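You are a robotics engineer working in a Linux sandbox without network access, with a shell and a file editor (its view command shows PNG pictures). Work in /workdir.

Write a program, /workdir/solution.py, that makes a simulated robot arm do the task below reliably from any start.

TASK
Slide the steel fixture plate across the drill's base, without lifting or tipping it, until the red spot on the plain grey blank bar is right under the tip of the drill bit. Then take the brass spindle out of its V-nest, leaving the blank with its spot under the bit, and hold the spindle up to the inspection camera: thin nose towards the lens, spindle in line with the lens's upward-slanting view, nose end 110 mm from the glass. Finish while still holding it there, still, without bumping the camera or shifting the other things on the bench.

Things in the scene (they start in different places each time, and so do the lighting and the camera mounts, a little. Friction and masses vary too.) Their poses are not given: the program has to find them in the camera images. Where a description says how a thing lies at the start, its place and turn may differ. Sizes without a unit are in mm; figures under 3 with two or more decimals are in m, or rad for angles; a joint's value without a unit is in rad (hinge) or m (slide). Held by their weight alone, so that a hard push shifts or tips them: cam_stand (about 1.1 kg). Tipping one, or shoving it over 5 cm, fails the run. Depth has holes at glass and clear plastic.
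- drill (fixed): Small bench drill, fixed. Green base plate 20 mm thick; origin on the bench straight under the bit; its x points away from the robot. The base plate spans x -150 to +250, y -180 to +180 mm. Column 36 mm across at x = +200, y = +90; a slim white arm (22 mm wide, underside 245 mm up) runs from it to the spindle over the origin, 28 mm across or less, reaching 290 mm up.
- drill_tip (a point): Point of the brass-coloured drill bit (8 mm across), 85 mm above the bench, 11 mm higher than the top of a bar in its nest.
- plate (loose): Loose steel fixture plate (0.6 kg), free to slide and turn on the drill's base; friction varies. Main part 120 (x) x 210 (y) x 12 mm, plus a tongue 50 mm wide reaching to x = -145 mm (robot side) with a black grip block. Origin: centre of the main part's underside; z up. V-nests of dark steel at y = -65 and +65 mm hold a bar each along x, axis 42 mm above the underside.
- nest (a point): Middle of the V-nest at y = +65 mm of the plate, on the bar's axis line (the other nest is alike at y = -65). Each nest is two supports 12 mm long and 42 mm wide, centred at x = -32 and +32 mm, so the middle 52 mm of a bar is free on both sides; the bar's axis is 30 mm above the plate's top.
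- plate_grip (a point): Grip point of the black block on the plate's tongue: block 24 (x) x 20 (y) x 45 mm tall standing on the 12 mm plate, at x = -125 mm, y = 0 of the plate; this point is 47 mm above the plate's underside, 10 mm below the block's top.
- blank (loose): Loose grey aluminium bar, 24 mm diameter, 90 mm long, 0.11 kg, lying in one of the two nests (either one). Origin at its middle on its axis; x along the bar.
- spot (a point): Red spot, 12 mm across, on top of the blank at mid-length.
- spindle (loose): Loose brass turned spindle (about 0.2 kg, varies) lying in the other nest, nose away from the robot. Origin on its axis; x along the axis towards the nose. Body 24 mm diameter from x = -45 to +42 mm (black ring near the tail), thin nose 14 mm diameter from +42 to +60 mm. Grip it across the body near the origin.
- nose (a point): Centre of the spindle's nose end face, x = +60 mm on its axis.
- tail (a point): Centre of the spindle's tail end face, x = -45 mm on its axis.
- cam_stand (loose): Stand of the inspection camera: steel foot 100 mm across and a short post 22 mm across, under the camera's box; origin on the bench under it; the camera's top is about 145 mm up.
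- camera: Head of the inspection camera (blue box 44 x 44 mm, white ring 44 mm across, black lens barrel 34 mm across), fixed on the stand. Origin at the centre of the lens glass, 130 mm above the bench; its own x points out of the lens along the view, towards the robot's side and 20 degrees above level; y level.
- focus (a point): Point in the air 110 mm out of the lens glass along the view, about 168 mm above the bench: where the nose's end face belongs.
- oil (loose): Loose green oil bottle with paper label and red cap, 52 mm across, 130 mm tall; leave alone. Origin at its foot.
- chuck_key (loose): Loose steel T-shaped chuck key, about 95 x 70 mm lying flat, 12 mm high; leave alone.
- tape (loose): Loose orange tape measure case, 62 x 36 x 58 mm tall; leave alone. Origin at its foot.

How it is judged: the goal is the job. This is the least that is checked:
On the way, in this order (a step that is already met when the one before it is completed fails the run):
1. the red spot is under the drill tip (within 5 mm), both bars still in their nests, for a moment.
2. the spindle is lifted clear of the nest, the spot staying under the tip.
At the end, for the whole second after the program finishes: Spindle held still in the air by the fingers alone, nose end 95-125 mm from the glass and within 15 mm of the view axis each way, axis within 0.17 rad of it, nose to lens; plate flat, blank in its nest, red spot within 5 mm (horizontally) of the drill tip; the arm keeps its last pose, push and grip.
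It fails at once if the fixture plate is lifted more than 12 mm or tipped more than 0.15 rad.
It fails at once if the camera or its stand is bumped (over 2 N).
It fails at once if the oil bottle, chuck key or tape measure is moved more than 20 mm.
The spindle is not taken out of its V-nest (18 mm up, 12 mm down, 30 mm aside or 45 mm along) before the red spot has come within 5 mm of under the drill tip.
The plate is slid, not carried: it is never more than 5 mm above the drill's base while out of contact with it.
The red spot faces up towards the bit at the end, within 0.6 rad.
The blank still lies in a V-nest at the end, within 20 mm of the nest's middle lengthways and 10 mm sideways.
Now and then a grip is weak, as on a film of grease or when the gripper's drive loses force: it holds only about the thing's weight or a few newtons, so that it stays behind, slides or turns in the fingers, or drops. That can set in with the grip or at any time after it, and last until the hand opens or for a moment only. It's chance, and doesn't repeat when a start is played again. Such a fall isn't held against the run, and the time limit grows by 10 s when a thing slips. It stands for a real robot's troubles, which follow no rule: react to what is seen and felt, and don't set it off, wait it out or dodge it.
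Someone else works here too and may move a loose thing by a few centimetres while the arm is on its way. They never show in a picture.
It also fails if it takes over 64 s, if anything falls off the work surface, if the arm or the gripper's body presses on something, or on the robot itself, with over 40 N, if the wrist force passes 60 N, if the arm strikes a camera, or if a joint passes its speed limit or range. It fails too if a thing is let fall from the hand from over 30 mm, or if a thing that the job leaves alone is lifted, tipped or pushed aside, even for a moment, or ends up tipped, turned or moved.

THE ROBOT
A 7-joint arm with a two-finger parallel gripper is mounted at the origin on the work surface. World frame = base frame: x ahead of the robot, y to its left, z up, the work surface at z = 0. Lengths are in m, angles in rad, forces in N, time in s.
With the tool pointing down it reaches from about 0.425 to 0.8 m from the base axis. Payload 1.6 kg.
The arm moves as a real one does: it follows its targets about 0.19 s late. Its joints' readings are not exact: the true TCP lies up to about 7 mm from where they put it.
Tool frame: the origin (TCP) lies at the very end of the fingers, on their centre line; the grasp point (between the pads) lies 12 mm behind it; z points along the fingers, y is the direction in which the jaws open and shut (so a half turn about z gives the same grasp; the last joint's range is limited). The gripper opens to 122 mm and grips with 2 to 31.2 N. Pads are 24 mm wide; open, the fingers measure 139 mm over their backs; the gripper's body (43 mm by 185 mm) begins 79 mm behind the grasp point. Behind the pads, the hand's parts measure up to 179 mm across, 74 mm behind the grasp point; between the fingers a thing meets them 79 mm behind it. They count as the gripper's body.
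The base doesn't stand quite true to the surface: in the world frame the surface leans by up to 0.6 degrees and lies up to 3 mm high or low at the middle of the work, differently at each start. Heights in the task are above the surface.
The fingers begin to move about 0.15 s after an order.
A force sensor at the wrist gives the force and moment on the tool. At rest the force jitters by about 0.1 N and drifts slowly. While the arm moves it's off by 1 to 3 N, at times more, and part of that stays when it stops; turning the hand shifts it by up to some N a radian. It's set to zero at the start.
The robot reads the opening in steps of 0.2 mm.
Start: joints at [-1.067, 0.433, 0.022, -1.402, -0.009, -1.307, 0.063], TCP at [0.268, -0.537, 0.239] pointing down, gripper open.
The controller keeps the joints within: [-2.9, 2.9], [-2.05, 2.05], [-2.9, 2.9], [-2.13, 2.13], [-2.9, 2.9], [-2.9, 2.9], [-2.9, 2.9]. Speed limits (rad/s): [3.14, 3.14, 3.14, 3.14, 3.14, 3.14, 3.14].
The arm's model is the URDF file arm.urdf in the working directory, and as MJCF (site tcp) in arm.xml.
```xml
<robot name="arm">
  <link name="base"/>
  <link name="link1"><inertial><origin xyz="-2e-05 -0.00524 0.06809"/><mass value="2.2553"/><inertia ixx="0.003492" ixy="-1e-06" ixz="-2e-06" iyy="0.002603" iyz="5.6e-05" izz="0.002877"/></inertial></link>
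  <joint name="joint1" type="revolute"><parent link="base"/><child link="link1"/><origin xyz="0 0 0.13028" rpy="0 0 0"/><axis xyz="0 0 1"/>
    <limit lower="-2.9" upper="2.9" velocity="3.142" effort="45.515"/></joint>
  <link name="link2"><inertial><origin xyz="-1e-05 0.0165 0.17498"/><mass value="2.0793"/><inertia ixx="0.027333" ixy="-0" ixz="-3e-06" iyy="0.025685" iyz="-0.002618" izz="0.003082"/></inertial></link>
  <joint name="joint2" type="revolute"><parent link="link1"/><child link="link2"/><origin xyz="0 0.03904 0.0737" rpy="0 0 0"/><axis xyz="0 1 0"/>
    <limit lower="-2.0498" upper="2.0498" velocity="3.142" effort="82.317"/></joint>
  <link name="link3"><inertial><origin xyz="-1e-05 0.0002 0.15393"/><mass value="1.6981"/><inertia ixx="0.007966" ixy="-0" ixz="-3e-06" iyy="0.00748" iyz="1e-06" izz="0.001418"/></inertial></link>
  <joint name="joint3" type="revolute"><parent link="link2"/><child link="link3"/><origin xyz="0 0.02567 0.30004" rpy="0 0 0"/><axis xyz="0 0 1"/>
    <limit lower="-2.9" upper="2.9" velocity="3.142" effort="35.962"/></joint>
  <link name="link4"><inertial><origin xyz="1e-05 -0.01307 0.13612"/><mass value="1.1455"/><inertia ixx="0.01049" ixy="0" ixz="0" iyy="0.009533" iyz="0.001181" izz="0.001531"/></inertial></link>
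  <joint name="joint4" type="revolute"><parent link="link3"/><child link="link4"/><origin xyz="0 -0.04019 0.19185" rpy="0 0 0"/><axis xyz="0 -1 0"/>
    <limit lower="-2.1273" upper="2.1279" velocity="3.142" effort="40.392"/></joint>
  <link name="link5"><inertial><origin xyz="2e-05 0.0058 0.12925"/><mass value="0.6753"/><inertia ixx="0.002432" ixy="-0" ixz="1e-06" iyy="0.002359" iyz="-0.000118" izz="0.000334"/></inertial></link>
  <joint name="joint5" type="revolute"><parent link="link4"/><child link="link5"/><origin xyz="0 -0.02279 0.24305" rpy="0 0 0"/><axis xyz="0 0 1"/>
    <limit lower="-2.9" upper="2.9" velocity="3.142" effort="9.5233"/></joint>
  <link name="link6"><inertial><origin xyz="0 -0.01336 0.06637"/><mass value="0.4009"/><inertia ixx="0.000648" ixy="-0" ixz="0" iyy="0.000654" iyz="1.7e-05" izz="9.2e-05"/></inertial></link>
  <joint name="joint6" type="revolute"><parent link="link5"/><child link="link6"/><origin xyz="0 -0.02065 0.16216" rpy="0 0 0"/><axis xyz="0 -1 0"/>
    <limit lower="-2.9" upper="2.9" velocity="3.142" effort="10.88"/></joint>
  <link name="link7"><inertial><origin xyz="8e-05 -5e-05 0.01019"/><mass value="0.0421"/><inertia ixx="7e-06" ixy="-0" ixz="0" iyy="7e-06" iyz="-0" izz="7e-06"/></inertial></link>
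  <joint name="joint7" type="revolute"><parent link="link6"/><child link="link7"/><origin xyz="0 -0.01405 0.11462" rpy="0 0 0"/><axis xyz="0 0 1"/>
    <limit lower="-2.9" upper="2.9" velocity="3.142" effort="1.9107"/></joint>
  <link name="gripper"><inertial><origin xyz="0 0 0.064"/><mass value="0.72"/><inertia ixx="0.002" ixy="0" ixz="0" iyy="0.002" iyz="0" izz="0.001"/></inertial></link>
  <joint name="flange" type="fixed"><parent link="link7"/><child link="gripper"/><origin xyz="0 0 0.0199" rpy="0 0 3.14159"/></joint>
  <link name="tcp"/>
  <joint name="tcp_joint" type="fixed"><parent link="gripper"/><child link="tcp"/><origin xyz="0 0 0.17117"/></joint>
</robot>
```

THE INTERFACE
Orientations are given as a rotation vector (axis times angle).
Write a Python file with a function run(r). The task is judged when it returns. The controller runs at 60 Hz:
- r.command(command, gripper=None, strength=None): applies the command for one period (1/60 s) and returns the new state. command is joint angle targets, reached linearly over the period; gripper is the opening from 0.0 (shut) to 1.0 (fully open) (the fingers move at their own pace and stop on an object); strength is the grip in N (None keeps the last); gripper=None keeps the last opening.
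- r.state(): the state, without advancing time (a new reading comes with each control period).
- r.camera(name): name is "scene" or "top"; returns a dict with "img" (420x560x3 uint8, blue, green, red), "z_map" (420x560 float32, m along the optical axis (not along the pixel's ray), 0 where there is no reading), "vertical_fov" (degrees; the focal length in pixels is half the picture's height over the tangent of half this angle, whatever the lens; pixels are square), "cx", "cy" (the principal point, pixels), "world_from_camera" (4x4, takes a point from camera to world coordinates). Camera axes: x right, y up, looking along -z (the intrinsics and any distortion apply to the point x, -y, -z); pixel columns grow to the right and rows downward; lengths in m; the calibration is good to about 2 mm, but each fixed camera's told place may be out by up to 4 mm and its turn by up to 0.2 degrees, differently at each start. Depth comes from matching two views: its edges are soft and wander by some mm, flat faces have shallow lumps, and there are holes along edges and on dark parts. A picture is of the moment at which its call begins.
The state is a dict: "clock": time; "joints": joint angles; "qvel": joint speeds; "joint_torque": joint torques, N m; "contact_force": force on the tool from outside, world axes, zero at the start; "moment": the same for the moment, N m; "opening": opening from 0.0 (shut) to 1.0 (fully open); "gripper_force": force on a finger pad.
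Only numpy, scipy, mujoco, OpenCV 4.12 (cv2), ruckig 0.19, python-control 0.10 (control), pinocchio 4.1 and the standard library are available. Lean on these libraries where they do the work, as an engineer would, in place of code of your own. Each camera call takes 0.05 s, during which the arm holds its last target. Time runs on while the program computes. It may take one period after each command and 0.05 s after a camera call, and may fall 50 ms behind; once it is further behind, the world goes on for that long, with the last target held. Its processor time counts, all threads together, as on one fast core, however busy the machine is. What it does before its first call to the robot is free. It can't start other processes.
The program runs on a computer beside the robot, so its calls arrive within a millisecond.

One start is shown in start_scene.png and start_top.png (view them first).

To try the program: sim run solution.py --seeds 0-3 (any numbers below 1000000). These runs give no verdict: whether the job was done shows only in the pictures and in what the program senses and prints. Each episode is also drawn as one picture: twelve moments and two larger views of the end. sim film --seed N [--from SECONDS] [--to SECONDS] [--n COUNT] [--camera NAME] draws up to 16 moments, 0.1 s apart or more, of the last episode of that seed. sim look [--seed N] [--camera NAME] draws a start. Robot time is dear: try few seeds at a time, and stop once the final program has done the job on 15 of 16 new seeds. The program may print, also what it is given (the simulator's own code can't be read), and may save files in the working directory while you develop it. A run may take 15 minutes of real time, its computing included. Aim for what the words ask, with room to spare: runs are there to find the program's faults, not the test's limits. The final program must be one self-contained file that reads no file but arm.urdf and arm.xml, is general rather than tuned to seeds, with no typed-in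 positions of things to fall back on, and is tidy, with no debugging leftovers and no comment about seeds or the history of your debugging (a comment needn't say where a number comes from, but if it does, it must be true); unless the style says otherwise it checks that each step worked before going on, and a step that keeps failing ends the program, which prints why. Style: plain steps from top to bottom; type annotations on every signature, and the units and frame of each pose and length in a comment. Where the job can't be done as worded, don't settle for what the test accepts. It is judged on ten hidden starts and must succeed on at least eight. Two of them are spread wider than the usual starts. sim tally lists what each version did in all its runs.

View /workdir/start_scene.png

View /workdir/start_top.png

```bash
cd /workdir; ls -la; cat arm.xml; sim --help; sim run --help; sim look --help; nproc
```

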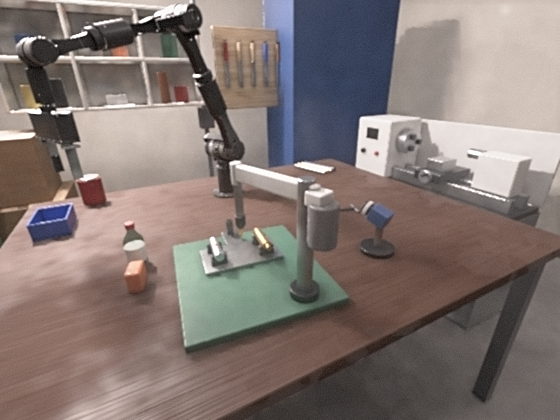

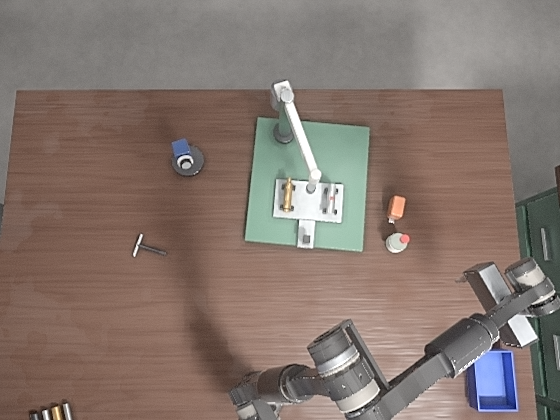

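```text
total 672
drwxr-xr-x  3 agent agent   4096 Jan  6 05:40 .
drwxr-xr-x 23 root  root    4096 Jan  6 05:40 ..
-rw-r--r--  1 agent agent   3451 Jan  1  1970 arm.urdf
-rw-r--r--  1 agent agent   2393 Jan  1  1970 arm.xml
drwxr-xr-x  2 agent agent   4096 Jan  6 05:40 pics
-rw-r--r--  1 agent agent 339599 Jan  1  1970 start_scene.png
-rw-r--r--  1 agent agent 326688 Jan  1  1970 start_top.png
<mujoco model="arm">
  <compiler angle="radian" eulerseq="XYZ"/>
  <worldbody>
    <body name="link1" pos="0 0 0.13028" euler="0 0 0">
      <joint name="joint1" axis="0 0 1" range="-2.9 2.9" armature="0.234"/>
      <inertial pos="-2e-05 -0.00524 0.06809" mass="2.2553" fullinertia="0.003492 0.002603 0.002877 -1e-06 -2e-06 5.6e-05"/>
      <body name="link2" pos="0 0.03904 0.0737" euler="0 0 0">
        <joint name="joint2" axis="0 1 0" range="-2.0498 2.0498" armature="0.406"/>
        <inertial pos="-1e-05 0.0165 0.17498" mass="2.0793" fullinertia="0.027333 0.025685 0.003082 -0 -3e-06 -0.002618"/>
        <body name="link3" pos="0 0.02567 0.30004" euler="0 0 0">
          <joint name="joint3" axis="0 0 1" range="-2.9 2.9" armature="0.0949"/>
          <inertial pos="-1e-05 0.0002 0.15393" mass="1.6981" fullinertia="0.007966 0.00748 0.001418 -0 -3e-06 1e-06"/>
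          <body name="link4" pos="0 -0.04019 0.19185" euler="0 0 0">
            <joint name="joint4" axis="0 -1 0" range="-2.1273 2.1279" armature="0.101"/>
            <inertial pos="1e-05 -0.01307 0.13612" mass="1.1455" fullinertia="0.01049 0.009533 0.001531 0 0 0.001181"/>
            <body name="link5" pos="0 -0.02279 0.24305" euler="0 0 0">
              <joint name="joint5" axis="0 0 1" range="-2.9 2.9" armature="0.0191"/>
              <inertial pos="2e-05 0.0058 0.12925" mass="0.6753" fullinertia="0.002432 0.002359 0.000334 -0 1e-06 -0.000118"/>
              <body name="link6" pos="0 -0.02065 0.16216" euler="0 0 0">
                <joint name="joint6" axis="0 -1 0" range="-2.9 2.9" armature="0.0193"/>
                <inertial pos="0 -0.01336 0.06637" mass="0.4009" fullinertia="0.000648 0.000654 9.2e-05 -0 0 1.7e-05"/>
                <body name="link7" pos="0 -0.01405 0.11462" euler="0 0 0">
                  <joint name="joint7" axis="0 0 1" range="-2.9 2.9" armature="0.00217"/>
                  <inertial pos="8e-05 -5e-05 0.01019" mass="0.0421" fullinertia="7e-06 7e-06 7e-06 -0 0 -0"/>
                  <body name="gripper" pos="0 0 0.0199" euler="0 0 3.14159">
                    <inertial pos="0 0 0.064" mass="0.72" diaginertia="0.002 0.002 0.001"/>
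                    <site name="tcp" pos="0 0 0.17117"/>
                  </body>
                </body>
              </body>
            </body>
          </body>
        </body>
      </body>
    </body>
  </worldbody>
</mujoco>usage: sim [-h] {run,look,film,tally} ...

positional arguments:
  {run,look,film,tally}

options:
  -h, --help            show this help message and exit
usage: sim run [-h] [--seeds SEEDS] [--film] program

positional arguments:
  program

options:
  -h, --help     show this help message and exit
  --seeds SEEDS
  --film
usage: sim look [-h] [--seed SEED] [--camera CAMERA]

options:
  -h, --help       show this help message and exit
  --seed SEED
  --camera CAMERA
4
```

```bash
cd /workdir; mkdir -p dev; cat > dev/grab.py <<'E'
import pickle, time, os, numpy as np
def run(r):
    d={'state':r.state(),'top':[r.camera('top') for _ in range(4)],'scene':[r.camera('scene') for _ in range(4)]}
    n=len([f for f in os.listdir('dev') if f.startswith('g_')])
    k=int(abs(d['top'][0]['world_from_camera'][0,3])*1e7)
    pickle.dump(d,open(f'dev/g_{k}.pkl','wb'))
    print(k,d['state'])
    for c in('top','scene'):
        print({a:b for a,b in d[c][0].items() if a not in('img','z_map')})
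E
time sim run dev/grab.py --seeds 0-5; ls dev pics; sim film --help
```

```text
seed 0: ran (1.7 s)
  peaks (forces smoothed over 0.04 s; joint_speed as a share of its limit): {'wrist_N': 0.02, 'joint_speed': 0.0}
  printed:
    2714214 {'clock': 0.0, 'joints': array([-1.06432186,  0.43317383,  0.02575229, -1.40938424, -0.00383192,
           -1.3039011 ,  0.06565076]), 'qvel': array([-3.31659831e-03, -3.56476075e-03, -2.30792500e-03,  8.72671260e-05,
            3.04094837e-03,  3.01649937e-03,  3.29999571e-03]), 'joint_torque': array([-2.46399683e-01, -2.57106344e+01, -1.04618172e+00,  7.80767282e+00,
           -3.85001619e-01, -1.82767525e-01,  1.93825008e-02]), 'contact_force': array([0., 0., 0.]), 'moment': array([-0.00244904, -0.00158413, -0.00368374]), 'gripper_force': 0.0, 'opening': 1.0003116797900262}
    {'vertical_fov': 49.294438767429966, 'cx': 271.6879102329374, 'cy': 212.89095015599807, 'world_from_camera': array([[-0.00586949,  0.9818035 , -0.18980894,  0.27142148],
           [-0.99997413, -0.00655198, -0.00296832, -0.0375324 ],
           [-0.00415793,  0.18978661,  0.98181656,  1.40252159],
           [ 0.        ,  0.        ,  0.        ,  1.        ]])}
    {'vertical_fov': 71.29878683125018, 'cx': 276.1716688587521, 'cy': 209.75316477745696, 'world_from_camera': array([[ 0.43903275, -0.37436181,  0.81676403,  1.2198115 ],
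           [ 0.89842946,  0.17417387, -0.40309796, -0.37020899],
           [ 0.00864553,  0.91077807,  0.41280572,  0.47415465],
           [ 0.        ,  0.        ,  0.        ,  1.        ]])}
seed 1: ran (1.7 s)
  peaks (forces smoothed over 0.04 s; joint_speed as a share of its limit): {'wrist_N': 0.17, 'joint_speed': 0.0}
  printed:
    2679384 {'clock': 0.0, 'joints': array([-1.07061573,  0.43316635,  0.02594065, -1.40931311, -0.0038073 ,
           -1.3060985 ,  0.06393621]), 'qvel': array([-0.00529925, -0.00213801,  0.00041987,  0.00250106, -0.0031541 ,
            0.00162013, -0.0025173 ]), 'joint_torque': array([ 1.23291007e-01, -2.57287739e+01, -8.59608003e-01,  7.77937014e+00,
           -3.61486179e-01,  1.07880078e-02,  1.90435844e-02]), 'contact_force': array([0., 0., 0.]), 'moment': array([ 0.00363515, -0.00831707,  0.00246069]), 'gripper_force': 0.0, 'opening': 1.0003116797900262}
    {'vertical_fov': 49.294438767429966, 'cx': 271.6879102329374, 'cy': 212.89095015599807, 'world_from_camera': array([[-1.98992235e-02,  9.81842285e-01, -1.88652452e-01,
             2.67938484e-01],
           [-9.99796807e-01, -2.01492996e-02,  5.92336429e-04,
            -1.91279566e-02],
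           [-3.21963382e-03,  1.88625906e-01,  9.82043737e-01,
             1.42446367e+00],
           [ 0.00000000e+00,  0.00000000e+00,  0.00000000e+00,
             1.00000000e+00]])}
    {'vertical_fov': 71.29878683125018, 'cx': 276.1716688587521, 'cy': 209.75316477745696, 'world_from_camera': array([[ 0.46666059, -0.32877957,  0.82105535,  1.22524452],
           [ 0.88442825,  0.1694691 , -0.43481823, -0.38932511],
           [ 0.00381584,  0.92907708,  0.36986649,  0.43125869],
           [ 0.        ,  0.        ,  0.        ,  1.        ]])}
seed 2: ran (1.7 s)
  peaks (forces smoothed over 0.04 s; joint_speed as a share of its limit): {'wrist_N': 2.46, 'joint_speed': 0.02}
  printed:
    2633149 {'clock': 0.0, 'joints': array([-1.06327879,  0.44306911,  0.02608367, -1.41060523, -0.00338826,
           -1.30378494,  0.06441422]), 'qvel': array([ 0.00347523, -0.01554364, -0.00534056,  0.00608165, -0.0070768 ,
           -0.00029544, -0.00742784]), 'joint_torque': array([-2.96935269e-01, -1.73462023e+01, -9.63707121e-01,  7.88860959e+00,
           -3.73733587e-01, -8.43819004e-03, -3.39150931e-03]), 'contact_force': array([0., 0., 0.]), 'moment': array([ 0.0009155 ,  0.00477623, -0.00260131]), 'gripper_force': 0.0, 'opening': 1.0003116797900262}
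    {'vertical_fov': 49.294438767429966, 'cx': 271.6879102329374, 'cy': 212.89095015599807, 'world_from_camera': array([[ 0.0146518 ,  0.98083261, -0.19430059,  0.26331498],
           [-0.99972353,  0.01794402,  0.01519464, -0.01188442],
           [ 0.01838993,  0.19402424,  0.98082435,  1.42466088],
           [ 0.        ,  0.        ,  0.        ,  1.        ]])}
    {'vertical_fov': 71.29878683125018, 'cx': 276.1716688587521, 'cy': 209.75316477745696, 'world_from_camera': array([[ 0.42555993, -0.36165197,  0.82952191,  1.23886399],
           [ 0.90478507,  0.18646514, -0.38287691, -0.36621266],
           [-0.01620872,  0.91347611,  0.4065694 ,  0.45958563],
           [ 0.        ,  0.        ,  0.        ,  1.        ]])}
seed 3: ran (1.7 s)
  peaks (forces smoothed over 0.04 s; joint_speed as a share of its limit): {'wrist_N': 2.39, 'joint_speed': 0.02}
  printed:
    2649443 {'clock': 0.0, 'joints': array([-1.06264026,  0.44309453,  0.02610237, -1.41050144, -0.00346205,
           -1.30405675,  0.06329931]), 'qvel': array([ 0.01662481, -0.0133106 , -0.00120674,  0.01368689,  0.00103523,
           -0.01468385,  0.00886991]), 'joint_torque': array([ -0.36697006, -17.45695065,  -0.99475143,   7.80800259,
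            -0.37252666,  -0.20828242,   0.02345038]), 'contact_force': array([0., 0., 0.]), 'moment': array([-0.00241935, -0.00336334, -0.00514313]), 'gripper_force': 0.0, 'opening': 1.0003116797900262}
    {'vertical_fov': 49.294438767429966, 'cx': 271.6879102329374, 'cy': 212.89095015599807, 'world_from_camera': array([[ 0.02310439,  0.98401607, -0.17657451,  0.2649443 ],
           [-0.99969728,  0.02124611, -0.01240768, -0.02302053],
           [-0.00845784,  0.17680773,  0.98420907,  1.42218181],
           [ 0.        ,  0.        ,  0.        ,  1.        ]])}
    {'vertical_fov': 71.29878683125018, 'cx': 276.1716688587521, 'cy': 209.75316477745696, 'world_from_camera': array([[ 4.37492507e-01, -3.74028639e-01,  8.17742554e-01,
             1.23364583e+00],
           [ 8.99221608e-01,  1.81065882e-01, -3.98265798e-01,
            -3.80245926e-01],
           [ 8.97537776e-04,  9.09570076e-01,  4.15549600e-01,
             4.66217145e-01],
           [ 0.00000000e+00,  0.00000000e+00,  0.00000000e+00,
             1.00000000e+00]])}
seed 4: ran (1.7 s)
  peaks (forces smoothed over 0.04 s; joint_speed as a share of its limit): {'wrist_N': 0.1, 'joint_speed': 0.0}
  printed:
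    2651911 {'clock': 0.0, 'joints': array([-1.07063883,  0.43316995,  0.02594975, -1.40939043, -0.00597646,
           -1.30492392,  0.06400212]), 'qvel': array([-0.00371587, -0.00324806, -0.00406355,  0.00070907, -0.00340855,
           -0.00038022,  0.00179354]), 'joint_torque': array([-5.12740076e-02, -2.58133001e+01, -9.23716024e-01,  7.79883145e+00,
           -4.06967600e-01, -1.68586572e-01, -8.49222289e-03]), 'contact_force': array([0., 0., 0.]), 'moment': array([ 0.00955294, -0.00686132,  0.01025876]), 'gripper_force': 0.0, 'opening': 1.0003116797900262}
    {'vertical_fov': 49.294438767429966, 'cx': 271.6879102329374, 'cy': 212.89095015599807, 'world_from_camera': array([[ 0.08602779,  0.97760187, -0.1920776 ,  0.26519118],
           [-0.99627982,  0.08539459, -0.01158822, -0.03019943],
           [ 0.00507372,  0.19235995,  0.98131132,  1.4312656 ],
           [ 0.        ,  0.        ,  0.        ,  1.        ]])}
    {'vertical_fov': 71.29878683125018, 'cx': 276.1716688587521, 'cy': 209.75316477745696, 'world_from_camera': array([[ 0.43230682, -0.3369373 ,  0.83641143,  1.2387419 ],
           [ 0.90161888,  0.17585094, -0.39517065, -0.35240872],
           [-0.013936  ,  0.9249593 ,  0.37981059,  0.45965948],
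           [ 0.        ,  0.        ,  0.        ,  1.        ]])}
seed 5: ran (1.7 s)
  peaks (forces smoothed over 0.04 s; joint_speed as a share of its limit): {'wrist_N': 0.06, 'joint_speed': 0.0}
  printed:
    2653230 {'clock': 0.0, 'joints': array([-1.06253794,  0.43317309,  0.02575119, -1.40937074, -0.00927204,
           -1.30483177,  0.06502372]), 'qvel': array([ 0.00030839, -0.00498075,  0.00210682, -0.0006125 ,  0.00296293,
           -0.00414575, -0.00097202]), 'joint_torque': array([ -0.09225855, -25.66840119,  -1.05081606,   7.7742559 ,
            -0.80090262,  -0.17932821,   0.03242439]), 'contact_force': array([0., 0., 0.]), 'moment': array([-0.00080733,  0.00216097,  0.00346406]), 'gripper_force': 0.0, 'opening': 1.0003116797900262}
    {'vertical_fov': 49.294438767429966, 'cx': 271.6879102329374, 'cy': 212.89095015599807, 'world_from_camera': array([[-0.01467481,  0.98246284, -0.18588011,  0.2653231 ],
           [-0.99987734, -0.01340124,  0.00810624, -0.01955864],
           [ 0.00547306,  0.18597627,  0.98253899,  1.41311081],
           [ 0.        ,  0.        ,  0.        ,  1.        ]])}
    {'vertical_fov': 71.29878683125018, 'cx': 276.1716688587521, 'cy': 209.75316477745696, 'world_from_camera': array([[ 0.44729184, -0.35973644,  0.81885267,  1.2251871 ],
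           [ 0.89396562,  0.15168651, -0.42168314, -0.38496877],
           [ 0.02748589,  0.92064157,  0.38944015,  0.45613007],
           [ 0.        ,  0.        ,  0.        ,  1.        ]])}
6 run
dev:
g_2633149.pkl
g_2649443.pkl
g_2651911.pkl
g_2653230.pkl
g_2679384.pkl
g_2714214.pkl
grab.py

pics:
usage: sim film [-h] [--seed SEED] [--from START] [--to STOP] [--n N]
                [--camera CAMERA]

options:
  -h, --help       show this help message and exit
  --seed SEED
  --from START
  --to STOP
  --n N
  --camera CAMERA

real	0m8.475s
user	0m0.026s
sys	0m0.005s
```

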